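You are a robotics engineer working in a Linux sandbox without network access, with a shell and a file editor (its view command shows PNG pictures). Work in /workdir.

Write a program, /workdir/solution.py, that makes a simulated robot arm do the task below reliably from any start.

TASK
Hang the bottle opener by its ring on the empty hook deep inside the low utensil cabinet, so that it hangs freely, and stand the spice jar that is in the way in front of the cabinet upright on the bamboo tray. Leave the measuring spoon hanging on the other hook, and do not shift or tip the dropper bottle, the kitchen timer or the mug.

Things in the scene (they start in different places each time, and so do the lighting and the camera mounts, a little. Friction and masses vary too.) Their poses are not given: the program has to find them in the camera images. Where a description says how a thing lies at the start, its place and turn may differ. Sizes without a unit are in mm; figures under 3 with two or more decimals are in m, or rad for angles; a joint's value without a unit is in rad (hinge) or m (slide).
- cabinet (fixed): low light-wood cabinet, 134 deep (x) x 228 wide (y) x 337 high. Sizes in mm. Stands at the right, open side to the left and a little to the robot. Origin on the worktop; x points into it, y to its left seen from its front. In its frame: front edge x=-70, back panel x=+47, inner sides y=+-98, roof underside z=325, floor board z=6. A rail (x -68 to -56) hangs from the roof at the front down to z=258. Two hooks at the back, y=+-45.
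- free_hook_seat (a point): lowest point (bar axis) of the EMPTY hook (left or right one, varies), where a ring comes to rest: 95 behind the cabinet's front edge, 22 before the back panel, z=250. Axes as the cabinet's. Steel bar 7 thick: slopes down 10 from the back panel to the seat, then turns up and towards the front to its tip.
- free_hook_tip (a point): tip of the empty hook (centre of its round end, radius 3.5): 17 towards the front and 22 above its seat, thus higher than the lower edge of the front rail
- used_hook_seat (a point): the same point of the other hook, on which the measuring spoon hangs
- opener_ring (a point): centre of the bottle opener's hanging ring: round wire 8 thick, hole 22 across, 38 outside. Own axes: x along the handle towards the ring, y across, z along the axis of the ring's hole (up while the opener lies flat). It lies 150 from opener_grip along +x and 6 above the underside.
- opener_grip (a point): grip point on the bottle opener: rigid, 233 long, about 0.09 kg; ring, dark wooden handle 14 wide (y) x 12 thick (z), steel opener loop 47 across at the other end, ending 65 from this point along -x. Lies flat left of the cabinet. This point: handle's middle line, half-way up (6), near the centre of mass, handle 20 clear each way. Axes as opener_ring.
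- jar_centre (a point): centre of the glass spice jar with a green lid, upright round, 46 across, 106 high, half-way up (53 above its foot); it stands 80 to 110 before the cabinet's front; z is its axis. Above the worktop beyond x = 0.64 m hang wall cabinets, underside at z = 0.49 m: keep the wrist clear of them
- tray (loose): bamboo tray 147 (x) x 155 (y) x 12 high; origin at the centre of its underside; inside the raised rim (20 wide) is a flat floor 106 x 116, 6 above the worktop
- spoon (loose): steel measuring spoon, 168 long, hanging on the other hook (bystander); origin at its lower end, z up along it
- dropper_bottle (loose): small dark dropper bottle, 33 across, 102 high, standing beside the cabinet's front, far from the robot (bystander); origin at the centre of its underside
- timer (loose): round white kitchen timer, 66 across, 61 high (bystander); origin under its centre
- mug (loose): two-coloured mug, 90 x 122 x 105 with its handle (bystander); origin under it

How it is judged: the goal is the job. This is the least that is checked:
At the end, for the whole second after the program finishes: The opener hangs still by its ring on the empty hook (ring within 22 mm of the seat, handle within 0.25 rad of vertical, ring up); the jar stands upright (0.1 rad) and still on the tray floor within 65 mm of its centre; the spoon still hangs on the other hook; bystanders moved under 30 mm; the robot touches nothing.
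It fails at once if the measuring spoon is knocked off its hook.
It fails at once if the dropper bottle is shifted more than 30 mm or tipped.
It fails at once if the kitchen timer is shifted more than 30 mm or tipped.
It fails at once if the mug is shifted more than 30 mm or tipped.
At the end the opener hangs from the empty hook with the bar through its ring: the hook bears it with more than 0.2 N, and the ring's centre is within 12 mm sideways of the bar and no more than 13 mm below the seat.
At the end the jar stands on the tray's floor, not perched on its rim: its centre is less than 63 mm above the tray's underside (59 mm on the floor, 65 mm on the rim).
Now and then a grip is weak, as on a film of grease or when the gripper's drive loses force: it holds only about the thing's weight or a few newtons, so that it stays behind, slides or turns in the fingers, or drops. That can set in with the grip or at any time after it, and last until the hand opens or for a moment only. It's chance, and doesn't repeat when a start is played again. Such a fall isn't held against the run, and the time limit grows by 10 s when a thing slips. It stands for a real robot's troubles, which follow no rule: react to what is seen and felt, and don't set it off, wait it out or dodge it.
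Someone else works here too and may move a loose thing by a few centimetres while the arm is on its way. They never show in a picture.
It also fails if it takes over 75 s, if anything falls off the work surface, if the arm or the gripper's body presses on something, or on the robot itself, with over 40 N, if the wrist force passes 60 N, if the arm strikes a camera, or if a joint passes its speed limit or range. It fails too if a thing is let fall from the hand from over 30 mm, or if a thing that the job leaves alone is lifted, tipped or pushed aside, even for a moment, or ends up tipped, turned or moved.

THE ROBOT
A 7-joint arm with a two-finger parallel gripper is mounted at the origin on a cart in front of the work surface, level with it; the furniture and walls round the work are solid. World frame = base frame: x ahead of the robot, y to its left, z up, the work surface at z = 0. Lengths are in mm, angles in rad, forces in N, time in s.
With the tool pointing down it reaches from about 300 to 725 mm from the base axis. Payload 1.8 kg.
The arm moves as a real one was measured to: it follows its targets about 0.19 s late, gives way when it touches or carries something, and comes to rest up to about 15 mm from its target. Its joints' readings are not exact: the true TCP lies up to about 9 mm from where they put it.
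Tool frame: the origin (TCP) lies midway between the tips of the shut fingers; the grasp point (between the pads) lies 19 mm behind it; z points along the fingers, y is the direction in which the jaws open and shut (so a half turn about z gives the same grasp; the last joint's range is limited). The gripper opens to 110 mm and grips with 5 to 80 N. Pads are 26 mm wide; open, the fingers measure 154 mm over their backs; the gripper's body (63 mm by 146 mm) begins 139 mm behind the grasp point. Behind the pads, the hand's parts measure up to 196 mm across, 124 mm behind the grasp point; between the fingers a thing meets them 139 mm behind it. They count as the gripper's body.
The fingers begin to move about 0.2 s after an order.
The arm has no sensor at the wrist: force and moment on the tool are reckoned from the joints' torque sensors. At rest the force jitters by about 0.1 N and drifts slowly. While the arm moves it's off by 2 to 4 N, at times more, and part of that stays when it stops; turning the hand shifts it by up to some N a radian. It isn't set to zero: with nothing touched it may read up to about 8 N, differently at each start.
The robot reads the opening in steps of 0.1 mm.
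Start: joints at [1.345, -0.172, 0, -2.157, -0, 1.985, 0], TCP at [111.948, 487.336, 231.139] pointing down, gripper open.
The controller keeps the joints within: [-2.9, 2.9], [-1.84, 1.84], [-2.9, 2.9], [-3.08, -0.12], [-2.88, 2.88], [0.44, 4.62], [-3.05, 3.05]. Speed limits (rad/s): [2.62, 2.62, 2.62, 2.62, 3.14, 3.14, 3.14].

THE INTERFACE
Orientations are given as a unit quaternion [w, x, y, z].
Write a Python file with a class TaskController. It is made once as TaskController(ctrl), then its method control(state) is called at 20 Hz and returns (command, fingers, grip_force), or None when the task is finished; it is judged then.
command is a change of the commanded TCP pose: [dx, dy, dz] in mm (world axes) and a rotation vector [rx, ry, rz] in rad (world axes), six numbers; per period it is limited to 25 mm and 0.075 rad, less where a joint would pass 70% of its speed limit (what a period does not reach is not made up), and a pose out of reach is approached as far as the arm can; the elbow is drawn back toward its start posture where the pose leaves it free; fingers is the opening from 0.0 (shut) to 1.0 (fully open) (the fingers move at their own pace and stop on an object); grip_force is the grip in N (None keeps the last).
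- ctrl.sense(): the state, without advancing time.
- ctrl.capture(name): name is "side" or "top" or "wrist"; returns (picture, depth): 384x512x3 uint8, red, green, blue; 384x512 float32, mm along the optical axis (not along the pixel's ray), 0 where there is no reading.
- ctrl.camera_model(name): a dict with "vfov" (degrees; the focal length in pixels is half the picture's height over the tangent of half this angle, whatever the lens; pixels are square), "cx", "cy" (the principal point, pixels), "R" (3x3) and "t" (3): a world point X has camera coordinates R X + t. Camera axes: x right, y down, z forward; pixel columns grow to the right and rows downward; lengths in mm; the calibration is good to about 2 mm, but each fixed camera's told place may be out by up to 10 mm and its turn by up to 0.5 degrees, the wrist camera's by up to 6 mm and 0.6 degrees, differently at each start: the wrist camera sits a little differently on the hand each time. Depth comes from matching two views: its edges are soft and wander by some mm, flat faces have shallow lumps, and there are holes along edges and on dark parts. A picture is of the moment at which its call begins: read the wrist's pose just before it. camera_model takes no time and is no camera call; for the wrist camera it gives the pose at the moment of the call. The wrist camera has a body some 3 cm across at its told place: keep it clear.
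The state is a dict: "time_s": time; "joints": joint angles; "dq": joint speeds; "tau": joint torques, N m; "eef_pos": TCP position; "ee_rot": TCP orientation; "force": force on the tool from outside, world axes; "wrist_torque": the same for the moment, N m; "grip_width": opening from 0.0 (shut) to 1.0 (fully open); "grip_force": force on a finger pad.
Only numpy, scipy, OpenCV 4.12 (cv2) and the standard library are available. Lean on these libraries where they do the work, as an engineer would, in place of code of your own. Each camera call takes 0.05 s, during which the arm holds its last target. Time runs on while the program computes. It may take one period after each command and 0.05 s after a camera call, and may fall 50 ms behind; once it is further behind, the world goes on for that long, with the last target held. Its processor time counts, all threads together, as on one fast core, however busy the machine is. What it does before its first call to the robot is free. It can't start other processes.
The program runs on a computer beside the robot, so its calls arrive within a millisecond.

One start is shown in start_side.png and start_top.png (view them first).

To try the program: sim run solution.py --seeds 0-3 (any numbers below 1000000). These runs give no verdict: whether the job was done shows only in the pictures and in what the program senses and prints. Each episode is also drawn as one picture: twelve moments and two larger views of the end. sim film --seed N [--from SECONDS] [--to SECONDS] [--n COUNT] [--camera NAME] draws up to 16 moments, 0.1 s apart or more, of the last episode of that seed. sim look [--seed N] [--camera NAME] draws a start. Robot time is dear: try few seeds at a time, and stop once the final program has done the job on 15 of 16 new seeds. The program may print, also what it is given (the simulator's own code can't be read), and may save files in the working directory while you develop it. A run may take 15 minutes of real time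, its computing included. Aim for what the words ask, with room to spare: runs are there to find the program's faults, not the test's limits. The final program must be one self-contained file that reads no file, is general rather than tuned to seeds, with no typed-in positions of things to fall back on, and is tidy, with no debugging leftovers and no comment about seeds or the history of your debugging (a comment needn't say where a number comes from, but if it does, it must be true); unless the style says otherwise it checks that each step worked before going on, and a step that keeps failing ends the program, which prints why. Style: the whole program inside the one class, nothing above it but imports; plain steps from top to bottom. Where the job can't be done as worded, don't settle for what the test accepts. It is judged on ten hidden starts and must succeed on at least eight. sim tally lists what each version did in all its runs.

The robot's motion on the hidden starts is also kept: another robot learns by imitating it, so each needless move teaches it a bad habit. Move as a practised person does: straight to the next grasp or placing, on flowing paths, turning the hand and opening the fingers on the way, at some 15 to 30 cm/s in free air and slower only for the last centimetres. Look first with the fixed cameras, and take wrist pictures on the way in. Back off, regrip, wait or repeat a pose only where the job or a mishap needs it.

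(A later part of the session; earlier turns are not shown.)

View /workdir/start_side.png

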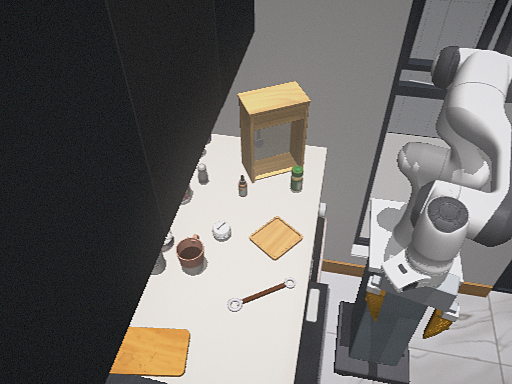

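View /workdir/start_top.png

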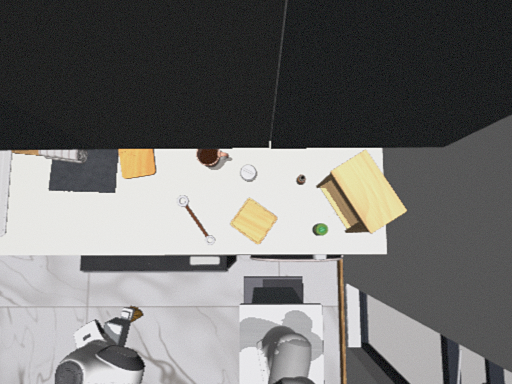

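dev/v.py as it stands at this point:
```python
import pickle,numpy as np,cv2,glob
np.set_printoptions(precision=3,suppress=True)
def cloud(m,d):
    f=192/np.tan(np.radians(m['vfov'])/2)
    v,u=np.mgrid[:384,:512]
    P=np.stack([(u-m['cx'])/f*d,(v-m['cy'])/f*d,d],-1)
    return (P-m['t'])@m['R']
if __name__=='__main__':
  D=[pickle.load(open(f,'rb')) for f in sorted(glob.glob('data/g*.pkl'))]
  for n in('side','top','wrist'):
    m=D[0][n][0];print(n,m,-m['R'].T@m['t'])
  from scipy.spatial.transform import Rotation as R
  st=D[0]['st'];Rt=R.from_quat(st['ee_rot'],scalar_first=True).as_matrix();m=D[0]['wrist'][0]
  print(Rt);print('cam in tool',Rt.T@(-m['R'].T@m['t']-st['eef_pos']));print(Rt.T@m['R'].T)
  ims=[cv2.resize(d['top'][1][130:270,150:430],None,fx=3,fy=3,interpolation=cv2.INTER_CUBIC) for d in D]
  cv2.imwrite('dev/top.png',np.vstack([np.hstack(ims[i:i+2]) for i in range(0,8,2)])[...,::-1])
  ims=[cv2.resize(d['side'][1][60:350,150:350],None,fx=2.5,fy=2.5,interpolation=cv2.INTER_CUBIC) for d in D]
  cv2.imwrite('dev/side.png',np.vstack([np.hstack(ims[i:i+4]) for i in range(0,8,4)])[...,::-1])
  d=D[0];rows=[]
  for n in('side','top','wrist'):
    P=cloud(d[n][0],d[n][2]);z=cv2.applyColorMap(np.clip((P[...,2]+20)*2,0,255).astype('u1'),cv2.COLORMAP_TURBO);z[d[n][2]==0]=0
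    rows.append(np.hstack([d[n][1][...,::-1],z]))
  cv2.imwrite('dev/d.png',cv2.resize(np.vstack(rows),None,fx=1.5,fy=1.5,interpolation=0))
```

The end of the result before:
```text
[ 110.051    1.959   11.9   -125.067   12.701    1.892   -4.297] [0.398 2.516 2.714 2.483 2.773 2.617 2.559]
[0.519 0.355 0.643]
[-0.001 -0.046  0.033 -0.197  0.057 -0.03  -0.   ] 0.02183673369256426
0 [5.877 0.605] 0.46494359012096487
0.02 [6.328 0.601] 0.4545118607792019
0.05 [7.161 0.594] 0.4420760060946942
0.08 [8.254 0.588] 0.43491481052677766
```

```bash
cd /workdir; cat >> dev/kin.py <<'E'
def jac(q):
    F=frames(q);p=F[-1][:3,3]+348.3*F[-1][:3,2]
    return p,F[-1][:3,:3],np.array([np.r_[np.cross(T[:3,2],p-T[:3,3])/1000,T[:3,2]] for T in F]).T
W=np.array([0,0,.033,0,.033,0,0])
def ikstep(q,pos,rot,w=W):
    for j in range(3):
        p,M,J=jac(q);e=np.r_[(pos-p)/1000,R.from_matrix(rot@M.T).as_rotvec()];Ji=np.linalg.pinv(J)
        q=q+Ji@e
        if j==0:q=q+(np.eye(7)-Ji@J)@(w*(Q0-q))
    return q
E
cat > dev/p7.py <<'E'
exec(open('dev/p6.py').read().split('r=least')[0])
for idx in([2],[2,4],[0,2,4],[0,1,2,3,4,5,6]):
    def W_(a):
        w=np.zeros(7);w[idx]=a;return w
    r=least_squares(lambda a:(simq(W_(a))[:-4]-Q[4:]).ravel(),[.02],max_nfev=6,diff_step=1e-3);print(idx,r.x,np.std(r.fun))
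for cy in(-100,-80,-55):
  for p in([600,-100,130],[450,-100,130],[600,-280,130],[480,-280,130]):
    for lean in(.9,1.27):
      q=np.array([.4,.1,0,-2,0,2.1,1.8])
      for i in range(120):
        u=min(1,i/40);q=ikstep(q,np.array([500,200,150])*(1-u)+u*np.array(p),R.from_euler('ZYX',[np.radians(cy),-lean*u,np.pi]).as_matrix())
      print(cy,p,lean,q.round(2))
E
python3 dev/p7.py
```

```text
[2] [0.039] 0.04934894721239305
[2, 4] [0.036] 0.02446848147131375
[0, 2, 4] [0.12] 0.21117820391704822
[0, 1, 2, 3, 4, 5, 6] [0.052] 0.3106025385166068
-100 [600, -100, 130] 0.9 [ 0.49  0.58 -0.3  -1.67 -0.67  1.77  2.24]
-100 [600, -100, 130] 1.27 [ 0.66  0.89 -0.43 -1.47 -0.74  1.56  2.3 ]
-100 [450, -100, 130] 0.9 [ 0.4   0.18 -0.1  -2.22 -0.78  1.8   2.47]
-100 [450, -100, 130] 1.27 [ 0.64  0.5  -0.23 -2.05 -0.84  1.57  2.6 ]
-100 [600, -280, 130] 0.9 [ 0.26  0.53 -0.37 -1.78 -0.8   2.01  2.13]
-100 [600, -280, 130] 1.27 [ 0.48  0.8  -0.52 -1.68 -0.9   1.85  2.3 ]
-100 [480, -280, 130] 0.9 [ 0.09  0.2  -0.18 -2.22 -1.    2.03  2.31]
-100 [480, -280, 130] 1.27 [ 0.38  0.47 -0.33 -2.13 -1.11  1.8   2.54]
-80 [600, -100, 130] 0.9 [ 0.47  0.33 -0.24 -2.05 -0.96  2.04  2.24]
-80 [600, -100, 130] 1.27 [ 0.73  0.59 -0.39 -1.96 -1.08  1.84  2.45]
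-80 [450, -100, 130] 0.9 [ 0.3  -0.03  0.02 -2.52 -1.02  2.01  2.41]
-80 [450, -100, 130] 1.27 [ 0.63  0.27 -0.13 -2.41 -1.13  1.73  2.69]
-80 [600, -280, 130] 0.9 [ 0.16  0.3  -0.29 -2.11 -1.17  2.29  2.16]
-80 [600, -280, 130] 1.27 [ 0.42  0.51 -0.42 -2.09 -1.39  2.06  2.51]
-80 [480, -280, 130] 0.9 [-0.12 -0.   -0.04 -2.5  -1.34  2.28  2.3 ]
-80 [480, -280, 130] 1.27 [ 0.21  0.23 -0.17 -2.48 -1.54  1.93  2.68]
-55 [600, -100, 130] 0.9 [ 0.21  0.08 -0.08 -2.39 -1.42  2.37  2.25]
-55 [600, -100, 130] 1.27 [ 0.49  0.28 -0.17 -2.4  -1.67  2.01  2.66]
-55 [450, -100, 130] 0.9 [-0.03 -0.33  0.24 -2.85 -1.38  2.4   2.31]
-55 [450, -100, 130] 1.27 [ 0.43 -0.    0.06 -2.82 -1.58  1.89  2.8 ]
-55 [600, -280, 130] 0.9 [-0.19  0.12 -0.11 -2.34 -1.75  2.64  2.24]
-55 [600, -280, 130] 1.27 [ 0.02  0.25 -0.14 -2.44 -2.12  2.17  2.76]
-55 [480, -280, 130] 0.9 [-0.38 -0.17 -0.02 -2.68 -1.96  2.67  2.37]
-55 [480, -280, 130] 1.27 [-0.15 -0.    0.01 -2.81 -2.22  2.09  2.86]
```

```bash
cd /workdir; cat > dev/p8.py <<'E'
import sys;sys.path.insert(0,'dev')
from v import *
D=[pickle.load(open(f,'rb')) for f in sorted(glob.glob('data/g*.pkl'))]
def ortho(m,im,z):
    f=192/np.tan(np.radians(m['vfov'])/2);K=np.array([[f,0,m['cx']],[0,f,m['cy']],[0,0,1]])
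    G=np.array([[0,-2.5,750],[-2.5,0,780],[0,0,z],[0,0,1]])
    return cv2.warpPerspective(im,K@np.c_[m['R'],m['t']]@G,(490,190),flags=cv2.WARP_INVERSE_MAP|cv2.INTER_LINEAR)
ims=[]
for i in(0,5,20,21,23,24,26,30):
    d=D[i];m,im,dep=d['top'];P=cloud(m,dep);k=(abs(P[...,2])<20)&(P[...,0]>340)
    L=np.log(im.astype('f4')+4);L-=np.median(L[k],0)
    L=ortho(m,L,0)
    for F in(L[...,0]-L[...,1],L[...,1]-L[...,2],(L[...,0]-L[...,1])-.4*(L[...,1]-L[...,2]),-L[...,1]/2):
        ims.append(cv2.applyColorMap(np.clip((F+.2)*255,0,255).astype('u1'),cv2.COLORMAP_TURBO))
ims.append(cv2.applyColorMap(np.tile(np.linspace(0,255,1960),(20,1)).astype('u1'),cv2.COLORMAP_TURBO))
cv2.imwrite('dev/top.png',np.vstack([np.hstack(ims[i:i+4]) for i in range(0,33,4)]))
E
python3 dev/p8.py
```

View /workdir/dev/top.png

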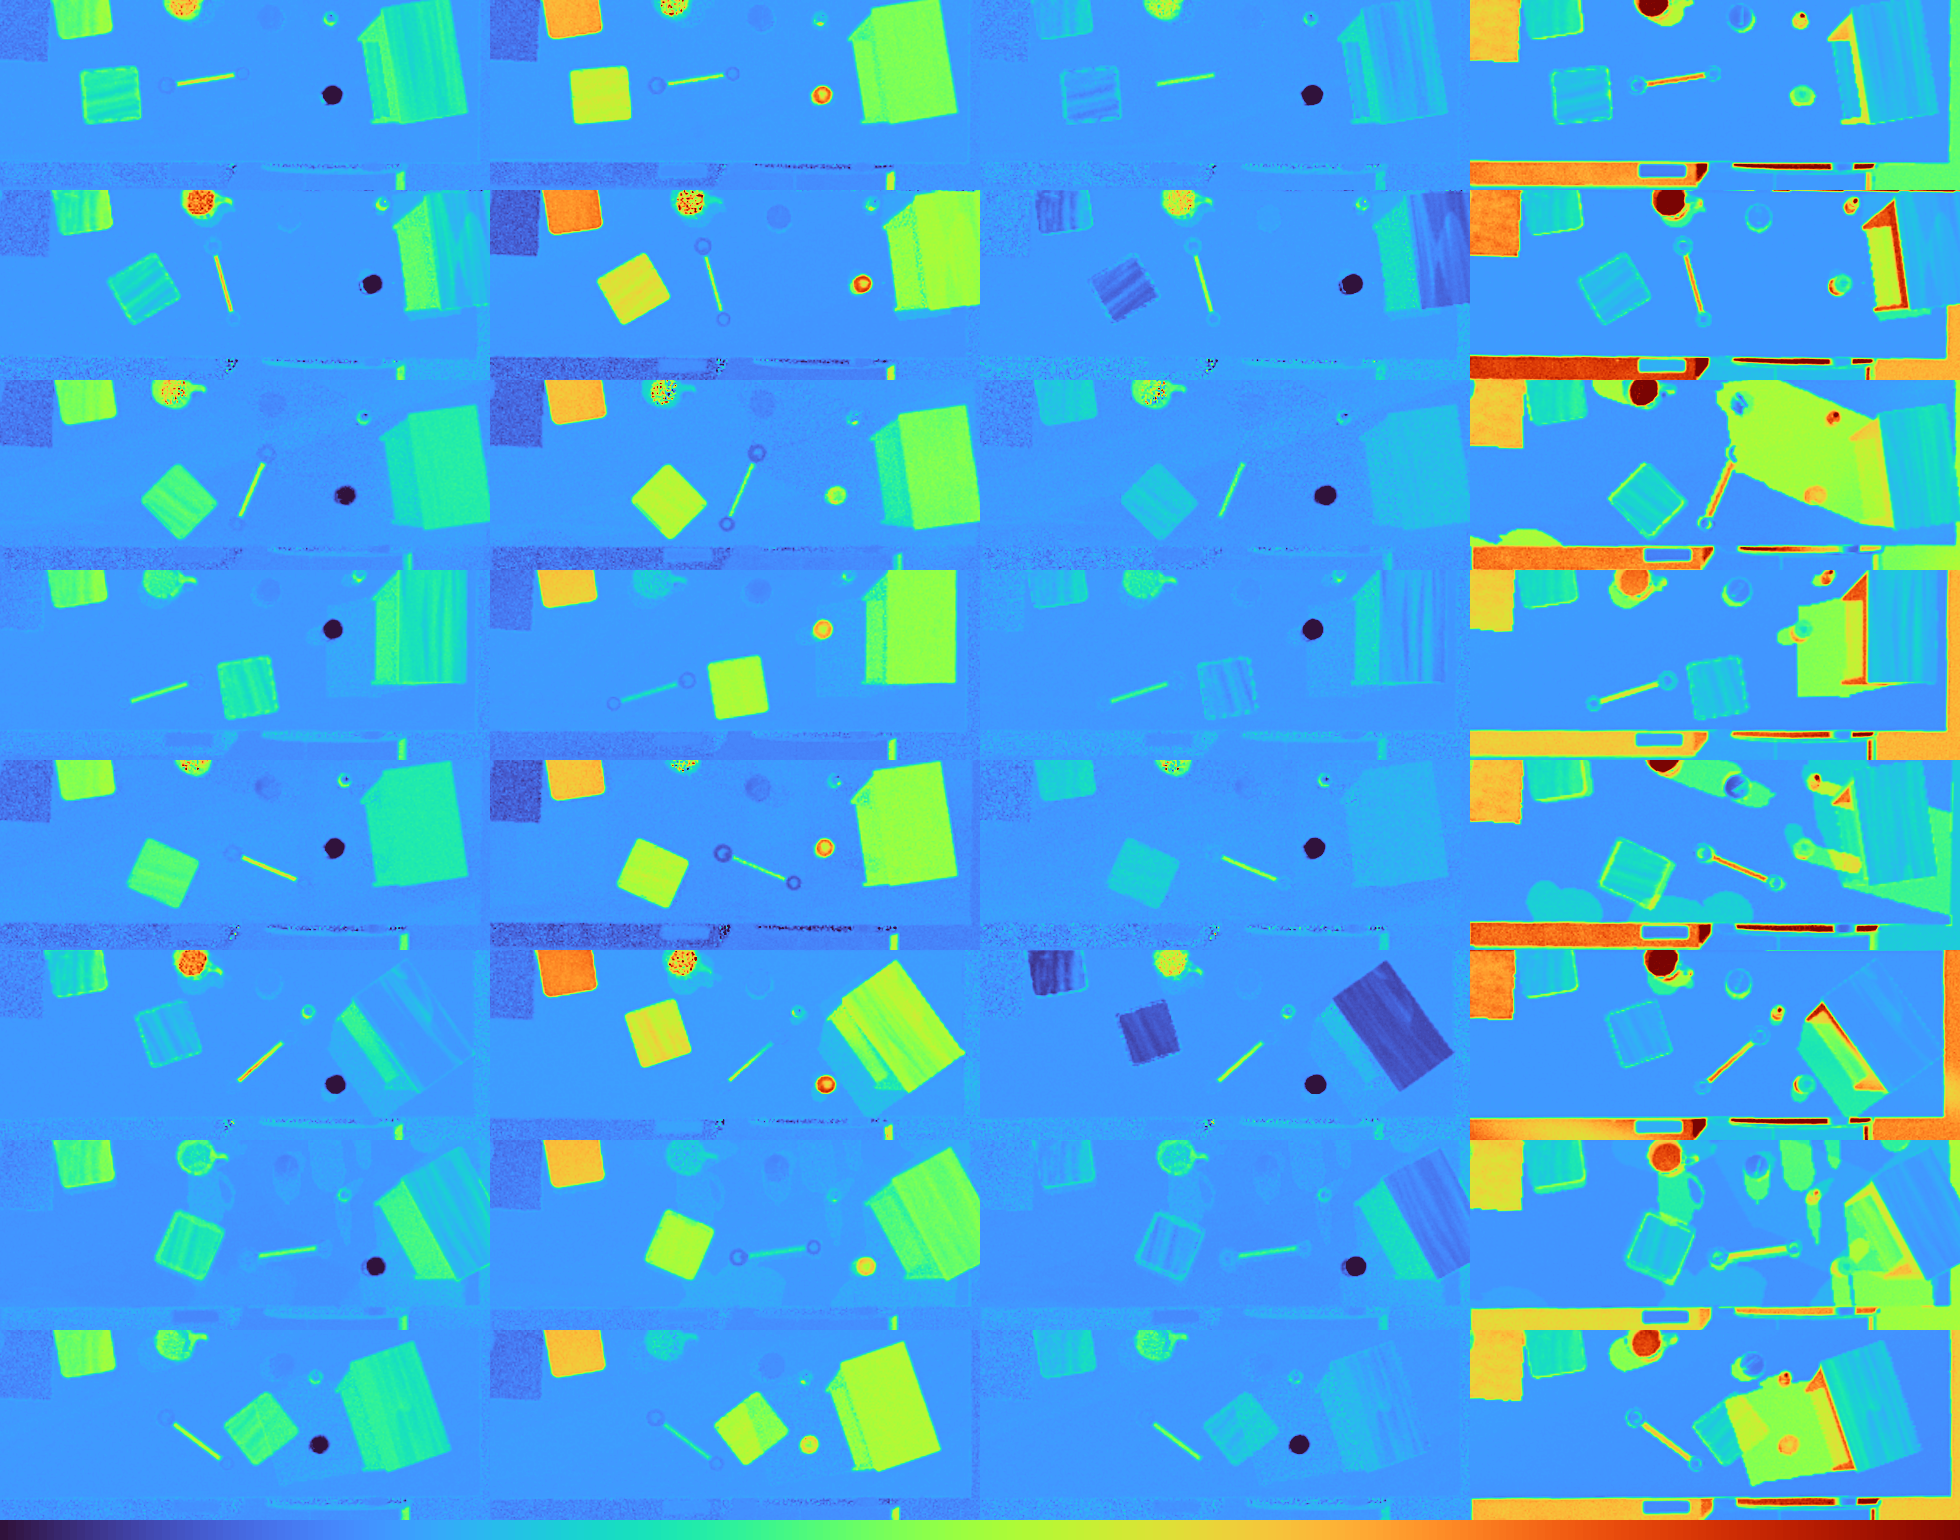

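```bash
cd /workdir; cat > solution.py <<'E'
from types import SimpleNamespace

import cv2
import numpy as np
from scipy.optimize import least_squares
from scipy.spatial.transform import Rotation


class TaskController:
    """Stands the spice jar on the tray, then hangs the bottle opener on the empty hook.

    The steps are generators: each `yield` lets one control period pass.
    A pose is nine numbers: the place of a pivot point, the hand's yaw, roll and lean, and the
    pivot's place in the tool frame. Yaw is the heading of the hand's camera side; a positive
    lean swings the fingers that way. Lengths are in mm, angles in rad.
    """

    PERIOD = 0.05
    LAG = 0.21
    RAMP = 0.45
    FAST, SLOW, CREEP = 270.0, 130.0, 45.0
    TRIES = 4
    UP = np.array([0.0, 0.0, 1.0])

    JAR_RADIUS, JAR_HALF = 23.0, 53.0
    TRAY_FLOOR = 6.0
    RING_TO_HOLD = 120.0
    RING_TO_END = 215.0
    HOOK_Y = 45.0
    HOOK_TIP = np.array([8.0, 0.0, 272.0])
    HOOK_SEAT = np.array([25.0, 0.0, 250.0])
    # Cabinet faces: axis, side it faces, place, and the box of the part of it that is fitted.
    FACES = (
        (0, -1, 47, (-90, -88, 16), (90, 88, 235)),
        (0, -1, -68, (-90, -88, 268), (90, 88, 315)),
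        (1, -1, 98, (-55, -130, 16), (37, 130, 245)),
        (1, 1, -98, (-55, -130, 16), (37, 130, 245)),
        (2, 1, 6, (-55, -88, -30), (37, 88, 40)),
        (2, 1, 0, (-250, -200, -30), (-85, 200, 30)),
    )
    # Cabinet as solid boxes: two sides, back, roof, rail.
    BOXES = np.array([
        [(-70, 98, 0), (64, 114, 337)], [(-70, -114, 0), (64, -98, 337)],
        [(47, -114, 0), (64, 114, 337)], [(-70, -114, 325), (64, 114, 337)],
        [(-68, -98, 258), (-56, 98, 325)]], float)

    def __init__(self, ctrl):
        self.ctrl = ctrl
        self.log_table = np.log(np.arange(256, dtype=np.float32) + 4)
        self.rays = {}
        self.mount_error = np.zeros(3)
        self.opening, self.grip = 110.0, 40.0
        self.sense()
        self.sent_place, self.sent_turn = self.place, self.turn
        self.goal = np.r_[self.place, self.angles_of(self.turn), 0, 0, 0]
        self.strokes = []
        self.trim = np.zeros(6)
        self.trimming = True
        self.next_look = 0.0
        self.steps = self.job()

    def control(self, state):
        self.sense()
        try:
            next(self.steps)
        except StopIteration:
            return None
        except RuntimeError as reason:
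            print(f"Stopped at {self.now:.1f} s: {reason}")
            return None
        return self.servo(), self.opening / 110, self.grip

    # ------------------------------------------------------------------ the job

    def job(self):
        self.survey()
        yield from self.retry("stand the jar on the tray", self.move_jar)
        yield from self.retry("hang the opener", self.move_opener)
        self.report("the jar stands on the tray and the opener hangs on its hook")

    def retry(self, what, step):
        """Runs a step until it reports no trouble."""
        for _ in range(self.TRIES):
            trouble = yield from step()
            if not trouble:
                return
            self.report(trouble)
        raise RuntimeError(f"could not {what}: {trouble}")

    def report(self, text):
        print(f"{self.now:.1f} s: {text}")

    def survey(self):
        """Finds everything with the fixed cameras, and the wrist camera's seat on the hand."""
        top = self.look("top")
        self.cabinet = self.find_cabinet(top)
        self.jar = self.find_jar_from_above(top)
        self.tray = self.find_tray(top)
        self.opener = self.find_opener(top)
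        for name in ("cabinet", "jar", "tray", "opener"):
            if getattr(self, name) is None:
                raise RuntimeError(f"the {name} is not to be seen")
        self.bystanders = self.find_bystanders(top)
        self.hook_y = -self.HOOK_Y * self.find_spoon_side(self.look("side"))
        self.mount_error = self.find_mount_error(self.look("wrist"))

    #STEPS#

    # ------------------------------------------------------------------ motion

    def sense(self):
        state = self.ctrl.sense()
        self.now = state["time_s"]
        self.place = np.array(state["eef_pos"])
        self.turn = Rotation.from_quat(state["ee_rot"], scalar_first=True)
        self.force = np.array(state["force"])
        self.width = 110 * state["grip_width"]
        self.pinch = state["grip_force"]

    @staticmethod
    def turn_of(angles):
        return Rotation.from_euler("ZXY", np.multiply(angles, (1, 1, -1))) * Rotation.from_quat((1, 0, 0, 0))

    @staticmethod
    def angles_of(turn):
        return (turn * Rotation.from_quat((1, 0, 0, 0))).as_euler("ZXY") * (1, 1, -1)

    @staticmethod
    def heading(yaw):
        return np.array([np.cos(yaw), np.sin(yaw), 0.0])

    @staticmethod
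    def wrapped(angle, about=0.0):
        return about + (angle - about + np.pi) % (2 * np.pi) - np.pi

    @staticmethod
    def pose(place, yaw, lean, pivot=(0, 0, 0)):
        return np.r_[place, yaw, 0, lean, pivot]

    def tool_of(self, pose):
        """TCP place and turn of a pose, or of rows of poses."""
        turn = self.turn_of(pose[..., 3:6])
        return pose[..., :3] - turn.apply(pose[..., 6:]), turn

    def about(self, pivot):
        """The present goal, expressed for another pivot."""
        place, turn = self.tool_of(self.goal)
        return np.r_[place + turn.apply(pivot), self.goal[3:6], pivot]

    def schedule(self, route):
        """Strokes (start, duration, change) for legs (pose, speed); each blends into the next."""
        strokes, last = [], self.goal
        start = max(self.now, self.braking_time())
        for pose, speed in route:
            change = pose - last
            way = np.linalg.norm(self.tool_of(pose)[0] - self.tool_of(last)[0])
            duration = max(way / speed, abs(change[3]) / 1.3, np.abs(change[4:6]).max() / 0.7, 0.2)
            strokes.append((start, duration, change))
            start, last = start + duration, pose
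        return strokes

    def braking_time(self):
        return max([start + duration for start, duration, _ in self.strokes], default=0.0)

    def reference(self, time, goal, strokes):
        """Pose at a time, or at a column of times: the goal less what the strokes have yet to do."""
        def ramp_area(t):
            u = np.clip(t / self.RAMP, 0, 1)
            return self.RAMP * (u ** 3 - u ** 4 / 2) + np.maximum(t - self.RAMP, 0)

        pose = goal + 0 * time
        for start, duration, change in strokes:
            done = (ramp_area(time - start) - ramp_area(time - start - duration)) / duration
            pose = pose - (1 - done) * change
        return pose

    def launch(self, *route):
        self.strokes += self.schedule(route)
        self.goal = route[-1][0]

    def steer(self, goal):
        """Bends the move under way towards a corrected goal."""
        change = goal - self.goal
        duration = max(np.linalg.norm(change[:3]) / self.SLOW, np.abs(change[3:6]).max() / 0.7, 0.05)
        self.strokes.append((self.now, duration, change))
        self.goal = goal

    def halt(self):
        self.goal = self.reference(self.now, self.goal, self.strokes)
        self.strokes = []

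    def follow(self, after=RAMP + LAG, watch=None, every=0.3):
        """Goes on until `after` the last stroke begins to brake; ends early with the watcher's news."""
        while self.now < self.braking_time() + after - 1e-6:
            if watch and self.now >= self.next_look - 1e-6:
                self.next_look = self.now + every
                news = watch()
                if news:
                    self.halt()
                    return news
            yield

    def wait(self, seconds):
        end = self.now + seconds
        while self.now < end - 1e-6:
            yield

    def servo(self):
        """Command for this period: the reference, plus a trim that works off the arm's sag and friction."""
        self.sense()
        self.strokes = [s for s in self.strokes if s[0] + s[1] + self.RAMP + 1 > self.now]
        times = self.now + np.array([[-self.LAG], [0], [self.PERIOD]])
        places, turns = self.tool_of(self.reference(times, self.goal, self.strokes))
        if self.trimming:
            error = np.r_[places[0] - self.place, (turns[0] * self.turn.inv()).as_rotvec()]
            pace = (np.linalg.norm(places[1] - places[0]) + 150 * (turns[1] * turns[0].inv()).magnitude()) / self.LAG
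            limit = np.repeat((18, 0.05), 3)
            self.trim = np.clip(self.trim + 0.11 / (1 + (pace / 90) ** 2) * error, -limit, limit)
        shift = places[2] + self.trim[:3] - self.sent_place
        twist = (Rotation.from_rotvec(self.trim[3:]) * turns[2] * self.sent_turn.inv()).as_rotvec()
        shift *= 24 / max(np.linalg.norm(shift), 24)
        twist *= 0.074 / max(np.linalg.norm(twist), 0.074)
        self.sent_place = self.sent_place + shift
        self.sent_turn = Rotation.from_rotvec(twist) * self.sent_turn
        return np.r_[shift, twist]

    # ------------------------------------------------------------------ keeping clear

    def clearest(self, routes, obstacles, load=()):
        """The first of the routes with room to spare all along, or else the one with most room."""
        best, most = None, -np.inf
        for count, route in enumerate(routes, 1):
            room = self.room_along(route, obstacles, load)
            if room > most:
                best, most = route, room
            if room >= 0:
                break
            if count % 8 == 0:
                yield
        self.report(f"DBG route {count} room {most:.0f}")
        return best

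    def room_along(self, route, obstacles, load):
        """Least distance, beyond a margin, of the hand and its load (balls: x, y, z, radius) from things."""
        half = self.opening / 2 if not len(load) else self.width / 2
        balls = [(0, side * (half + out), z, radius) for side in (-1, 1)
                 for out, z, radius in ((3, -12, 13), (10, -50, 16), (17, -90, 21), (21, -130, 24))]
        balls += [(0, y, z, 40) for y in (-42, 0, 42) for z in (-185, -230)]
        balls += [(70, 10, -232, 36), (0, 0, -290, 54), (0, 0, -345, 50), (0, 0, -392, 56), *load]
        balls = np.array(balls, float)
        strokes = self.schedule(route)
        end = strokes[-1][0] + strokes[-1][1] + self.RAMP
        times = np.linspace(strokes[0][0] + self.RAMP, end, 30)[:, None]
        places, turns = self.tool_of(self.reference(times, route[-1][0], self.strokes + strokes))
        points = places[:, None] + balls[:, :3] @ turns.as_matrix().transpose(0, 2, 1)

        wall_cabinets = np.maximum(640 - points[..., 0], 490 - points[..., 2]) - 20
        inside = self.in_cabinet(points)[..., None, :]
        outside = np.maximum(np.maximum(self.BOXES[:, 0] - inside, inside - self.BOXES[:, 1]), 0)
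        room = np.minimum(wall_cabinets, np.linalg.norm(outside, axis=-1).min(-1) - 10)
        for x, y, radius, top in obstacles:
            beside = np.hypot(points[..., 0] - x, points[..., 1] - y) - radius
            room = np.minimum(room, np.hypot(np.maximum(beside, 0), np.maximum(points[..., 2] - top, 0)) - 20)
        reach = np.linalg.norm((places - 348 * turns.apply(self.UP))[:, :2], axis=1)
        return min((room - balls[:, 3]).min(), 740 - reach.max(), reach.min() - 290)

    # ------------------------------------------------------------------ seeing

    def look(self, name):
        """A picture as world points, heights above the worktop and colours relative to the worktop's."""
        self.sense()
        view = SimpleNamespace(place=self.place, turn=self.turn, width=self.width)
        model = self.ctrl.camera_model(name)
        picture, view.depth = self.ctrl.capture(name)
        focal = picture.shape[0] / 2 / np.tan(np.radians(model["vfov"]) / 2)
        lens = np.array([[focal, 0, model["cx"]], [0, focal, model["cy"]], [0, 0, 1]])
        if name not in self.rays:
            rows, columns = np.indices(view.depth.shape)
            pixels = np.dstack([columns, rows, np.ones_like(rows)])
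            self.rays[name] = (pixels @ np.linalg.inv(lens).T).astype(np.float32)
        axes = np.array(model["R"])
        eye = -axes.T @ model["t"]
        view.near = name == "wrist"
        if view.near:
            eye -= view.turn.apply(self.mount_error)
        view.eye = eye
        view.projection = lens @ np.c_[axes, -axes @ eye]
        view.points = cv2.transform(self.rays[name] * view.depth[..., None], np.c_[axes.T, eye])
        view.valid = view.depth > 0
        tone = cv2.LUT(picture, self.log_table)
        view.red, view.yellow = tone[..., 0] - tone[..., 1], tone[..., 1] - tone[..., 2]

        sample = np.s_[::5, ::5]
        points, red, yellow = view.points[sample], view.red[sample], view.yellow[sample]
        top = view.valid[sample] & (np.abs(points[..., 2]) < 30) & (points[..., 0] > 340) & (np.abs(yellow) < 0.25)
        view.plane = np.zeros(3)
        if top.sum() > 60:
            terms, z = np.c_[points[top][:, :2], np.ones(top.sum())], points[top][:, 2]
            view.plane[2] = np.median(z)
            for _ in range(4):
                misfit = np.abs(z - terms @ view.plane)
                close = misfit <= 2.5 * np.median(misfit)
                view.plane = np.linalg.lstsq(terms[close], z[close], rcond=None)[0]
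            view.red -= np.median(red[top][close])
            view.yellow -= np.median(yellow[top][close])
        view.height = cv2.transform(view.points, np.array([[-view.plane[0], -view.plane[1], 1, -view.plane[2]]]))
        if view.near:
            to_tool = view.turn.inv()
            view.local = cv2.transform(view.points, np.c_[to_tool.as_matrix(), -to_tool.apply(view.place)])
        self.sense()
        return view

    @staticmethod
    def ground(view, place):
        """The point of the worktop under a place."""
        return np.r_[place[:2], view.plane @ (place[0], place[1], 1)]

    def flatten(self, view, image, centre, height, size, step, yaw=0.0):
        """An image laid out on a level plane, and the map from its pixels (column, row, 1) to the world."""
        along, across = step * self.heading(yaw), step * self.heading(yaw + np.pi / 2)
        columns, rows = int(size[0] / step) | 1, int(size[1] / step) | 1
        corner = np.r_[centre[:2], 0] - columns // 2 * along - rows // 2 * across
        to_world = np.c_[along, across, corner]
        to_world[2] = view.plane[:2] @ to_world[:2] + (0, 0, view.plane[2] + height)
        warp = view.projection @ np.vstack([to_world, (0, 0, 1)])
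        flat = cv2.warpPerspective(image.astype(np.float32), warp, (columns, rows),
                                   flags=cv2.WARP_INVERSE_MAP | cv2.INTER_LINEAR)
        return flat, to_world

    @staticmethod
    def blobs(mask, least):
        """Masks of the connected patches of at least so many pixels, largest first."""
        _, labels, stats, _ = cv2.connectedComponentsWithStats(mask.astype(np.uint8))
        areas = stats[1:, cv2.CC_STAT_AREA]
        return [labels == index + 1 for index in np.argsort(-areas) if areas[index] >= least]

    @staticmethod
    def grown(mask, pixels):
        return cv2.dilate(mask.astype(np.uint8), np.ones((2 * pixels + 1,) * 2, np.uint8)) > 0

    @staticmethod
    def on_worktop(view):
        x, y = view.points[..., 0], view.points[..., 1]
        return view.valid & (x > 280) & (x < 780) & (np.abs(y - 150) < 650) & (view.height > -20)

    @staticmethod
    def fit(misfit, start, scale):
        return least_squares(misfit, start, loss="cauchy", f_scale=scale, max_nfev=12, ftol=1e-4)

    def in_cabinet(self, points):
        return (points - self.cabinet.place) @ self.cabinet.turn.as_matrix()

    def find_cabinet(self, view):
        """By its roof; the far end may be hidden by the wall cabinets, so the near corner counts."""
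        roofs = self.blobs(self.on_worktop(view) & (np.abs(view.height - 337) < 20) & (view.yellow > 0.15), 1000)
        if not roofs:
            return None
        middle = view.points[roofs[0]].mean(0)
        flat, to_world = self.flatten(view, self.grown(roofs[0], 1) & (view.yellow > 0.15), middle, 337, (340, 340), 2)
        corners = cv2.boxPoints(cv2.minAreaRect(cv2.findNonZero((flat > 0.5).astype(np.uint8))))
        corners = np.c_[corners, np.ones(4)] @ to_world.T
        inward = min(corners - np.roll(corners, 1, 0), key=lambda edge: np.linalg.norm(edge) + 0.1 * edge[1])
        turn = Rotation.from_euler("z", np.arctan2(inward[1], inward[0]))
        corners = turn.inv().apply(corners)
        place = turn.apply((corners[:, 0].mean() + 3, corners[:, 1].min() + 114, 0))
        return SimpleNamespace(place=place, turn=turn)

    def find_spoon_side(self, view):
        """+1 if the spoon stands out from the back panel on the left, -1 if on the right."""
        x, y, _ = self.in_cabinet(view.points[view.valid]).T
        z = view.height[view.valid]
        front = (np.abs(x + 50) < 50) & (np.abs(y) < 160) & (np.abs(z - 310) < 40)
        if front.sum() < 100:
            raise RuntimeError("the side camera does not see the cabinet")
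        y = y - np.percentile(y[front], (2, 98)).mean()
        inside = (np.abs(x - 35) < 55) & (np.abs(y) < 68) & (np.abs(z - 115) < 45)
        proud = np.median(x[inside]) - x[inside] > 9
        left, right = np.sum(y[inside][proud] > 15), np.sum(y[inside][proud] < -15)
        self.dbg = left, right
        return 1 if left > right else -1

    def find_bystanders(self, view):
        """Things that stand on the worktop, but for the jar, as columns (x, y, radius, top)."""
        x, y, _ = np.moveaxis(self.in_cabinet(view.points), -1, 0)
        standing = self.on_worktop(view) & (view.height > 30) & ~self.grown(view.valid & (view.height > 160), 2)
        standing &= (x < -80) | ((np.abs(y) > 124) & (x < 0))
        columns = []
        for blob in self.blobs(standing, 15):
            centre, radius = cv2.minEnclosingCircle(view.points[blob][:, :2].copy())
            if radius < 90 and np.linalg.norm(self.jar.centre[:2] - centre) > 30:
                columns.append((*centre, radius, view.height[blob].max() + 10))
        return columns

    def find_mount_error(self, view):
        """How far from their true place in the tool frame the wrist camera sees the open fingers."""
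        x, y, z = view.local[view.valid & (view.depth < 260)].T
        pads = (np.abs(np.abs(y) - 55) < 10) & (np.abs(z + 30) < 22) & (np.abs(x) < 7)
        dy = (np.median(y[pads & (y > 0)]) + np.median(y[pads & (y < 0)])) / 2
        out = np.abs(y - dy)
        dx = np.median(x[(np.abs(out - 67) < 6) & (np.abs(z + 55) < 15) & (x > 0)]) - 12.3
        dz = np.median(z[(np.abs(out - 61) < 3) & (np.abs(z + 124) < 15) & (np.abs(x - dx) < 6)]) + 125
        return np.nan_to_num((dx, dy, dz))

    def find_jar_from_above(self, view):
        """Rough place of the jar, by its green lid."""
        lids = self.blobs(self.on_worktop(view) & (view.red < -0.2) & (view.height < 160), 20)
        if not lids:
            return None
        place, top = np.median(view.points[lids[0]], 0), np.median(view.height[lids[0]])
        return SimpleNamespace(centre=np.r_[place[:2], top / 2], axis=self.UP)

    def find_tray(self, view, last=None):
        """Lays the tray's outline over the wood-coloured part of the worktop; hidden parts do not count."""
        seen = view.valid & (np.abs(view.height - 4) < 18)
        votes = np.where(view.yellow > 0.2, 1, -1) * seen
        if last is None:
            centre, size, yaws = (520, 200), (520, 1100), np.arange(0, np.pi / 2, 0.1)
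        else:
            centre, size, yaws = last.centre, (320, 320), last.yaw + np.arange(-0.4, 0.41, 0.1)
        step = 3.5
        flat, to_world = self.flatten(view, votes, centre, 10, size, step)
        y, x = step * (np.indices((69, 69)) - 34)
        best = None
        for yaw in yaws:
            out = np.maximum(np.abs(x * np.cos(yaw) + y * np.sin(yaw)), np.abs(y * np.cos(yaw) - x * np.sin(yaw)))
            outline = (np.clip((75.5 - out) / step, -1, 1) * (out < 92)).astype(np.float32)
            _, score, _, (column, row) = cv2.minMaxLoc(cv2.matchTemplate(flat, outline, cv2.TM_CCORR))
            if best is None or score > best[0]:
                best = score, np.abs(outline * flat[row:row + 69, column:column + 69]).sum(), column, row, yaw
        score, votes_cast, column, row, yaw = best
        self.dbg = score, score / max(votes_cast, 1)
        if score < 900 or score < 0.85 * votes_cast:
            return None
        return SimpleNamespace(centre=self.ground(view, to_world @ (column + 34, row + 34, 1)), yaw=yaw)

    def find_opener(self, view):
        """The lying opener, by its red-brown handle and the steel circles at its ends; the smaller is the ring."""
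        brown = (view.red - 0.4 * view.yellow) * (self.on_worktop(view) & (view.height < 45))
        flat, to_world = self.flatten(view, brown, (530, 150), 10, (500, 1100), 2.5)
        ridge = cv2.morphologyEx(cv2.blur(flat, (3, 3)), cv2.MORPH_TOPHAT, np.ones((11, 11), np.uint8))
        handle, strongest = None, 0
        for blob in self.blobs(ridge > 0.4 * np.sort(ridge, None)[-150], 120):
            centre, sides, angle = cv2.minAreaRect(cv2.findNonZero(blob.astype(np.uint8)))
            if 125 < 2.5 * max(sides) < 175 and 2.5 * min(sides) < 30 and ridge[blob].mean() > strongest:
                handle, strongest = blob, ridge[blob].mean()
        if handle is None:
            return None
        dx, dy, column, row = cv2.fitLine(cv2.findNonZero(handle.astype(np.uint8)), cv2.DIST_L2, 0, 0.01, 0.01).ravel()
        middle, yaw = to_world @ (column, row, 1), np.arctan2(dy, dx)

        steel = np.clip(-view.yellow, -0.03, 0.15) * view.valid
        flat, to_world = self.flatten(view, steel, middle, 7, (280, 66), 1, yaw)
        y, x = np.indices((61, 261)) - np.array([30, 130])[:, None, None]
        options = []
        for sign in (1, -1):
            ring = np.exp(-(np.hypot(x - sign * 93, y) - 15) ** 2 / 18)
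            loop = np.exp(-(np.hypot(x + sign * 98.5, y) - 19.5) ** 2 / 18)
            scores = cv2.matchTemplate(flat, (ring + loop).astype(np.float32), cv2.TM_CCOEFF_NORMED)
            _, score, _, (column, row) = cv2.minMaxLoc(scores)
            options.append((score, sign, to_world @ (column + 130 + sign * 93, row + 30, 1)))
        _, sign, ring = max(options, key=lambda option: option[0])
        self.dbg = [round(o[0], 2) for o in options]
        return SimpleNamespace(ring=np.r_[ring[:2], 6], axis=sign * self.heading(yaw))
E
cat > dev/off.py <<'E'
import sys,time;sys.path[:0]=['/workdir','/workdir/dev']
from v import *
from solution import TaskController
class Fake:
    def __init__(s,d): s.d=d
    def sense(s): return s.d['st']
    def camera_model(s,n): return s.d[n][0]
    def capture(s,n): return s.d[n][1:]
if __name__=='__main__':
  ims=[]
  for i,f in enumerate(sorted(glob.glob('data/g*.pkl'))):
    d=pickle.load(open(f,'rb'));c=TaskController(Fake(d));t=time.process_time();c.survey();t=time.process_time()-t
    sp=c.dbg;v=c.look('top');c.find_tray(v);tr=np.round(c.dbg,2);c.find_opener(v)
    print(i,'%.2f'%t,c.cabinet.place.round(),c.cabinet.turn.as_euler('zyx',True)[0].round(),'jar',c.in_cabinet(c.jar.centre).round(),'tray',c.in_cabinet(c.tray.centre)[:2].round(),tr,np.array(sp),c.dbg,c.mount_error.round(1),[np.r_[c.in_cabinet(np.r_[b[:2],0])[:2],b[2:]].round().astype(int).tolist() for b in c.bystanders if b[1]<500])
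    im=cv2.resize(d['top'][1],None,fx=2,fy=2,interpolation=cv2.INTER_CUBIC)
    def px(p):
        q=v.projection@np.r_[p[:2],p[2]+c.ground(v,p)[2],1];return tuple(np.round(q[:2]/q[2]*2+.5).astype(int))
    cv2.circle(im,px(c.opener.ring),3,(255,0,0),-1);cv2.circle(im,px(c.tray.centre*[1,1,0]),3,(255,0,0),-1)
    cv2.circle(im,px(c.cabinet.place+c.cabinet.turn.apply([0,c.hook_y,337])),4,(0,0,255),-1)
    cv2.polylines(im,[np.array([px(c.cabinet.place+c.cabinet.turn.apply(p)) for p in[(-70,-114,337),(-70,114,337),(64,114,337),(64,-114,337)]])],True,(255,0,0))
    for b in c.bystanders: cv2.circle(im,px(np.r_[b[:2],b[3]/2]),int(b[2]/2),(0,160,0))
    ims.append(im[280:520,290:830])
  cv2.imwrite('dev/top.png',np.vstack([np.hstack(ims[i:i+4]) for i in range(0,32,4)])[...,::-1])
E
OMP_NUM_THREADS=1 python3 dev/off.py
```

View /workdir/dev/top.png

```text
Traceback (most recent call last):
  File "/workdir/dev/off.py", line 12, in <module>
    d=pickle.load(open(f,'rb'));c=TaskController(Fake(d));t=time.process_time();c.survey();t=time.process_time()-t
                                                                                ~~~~~~~~^^
  File "/workdir/solution.py", line 102, in survey
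    raise RuntimeError(f"the {name} is not to be seen")
RuntimeError: the tray is not to be seen
```

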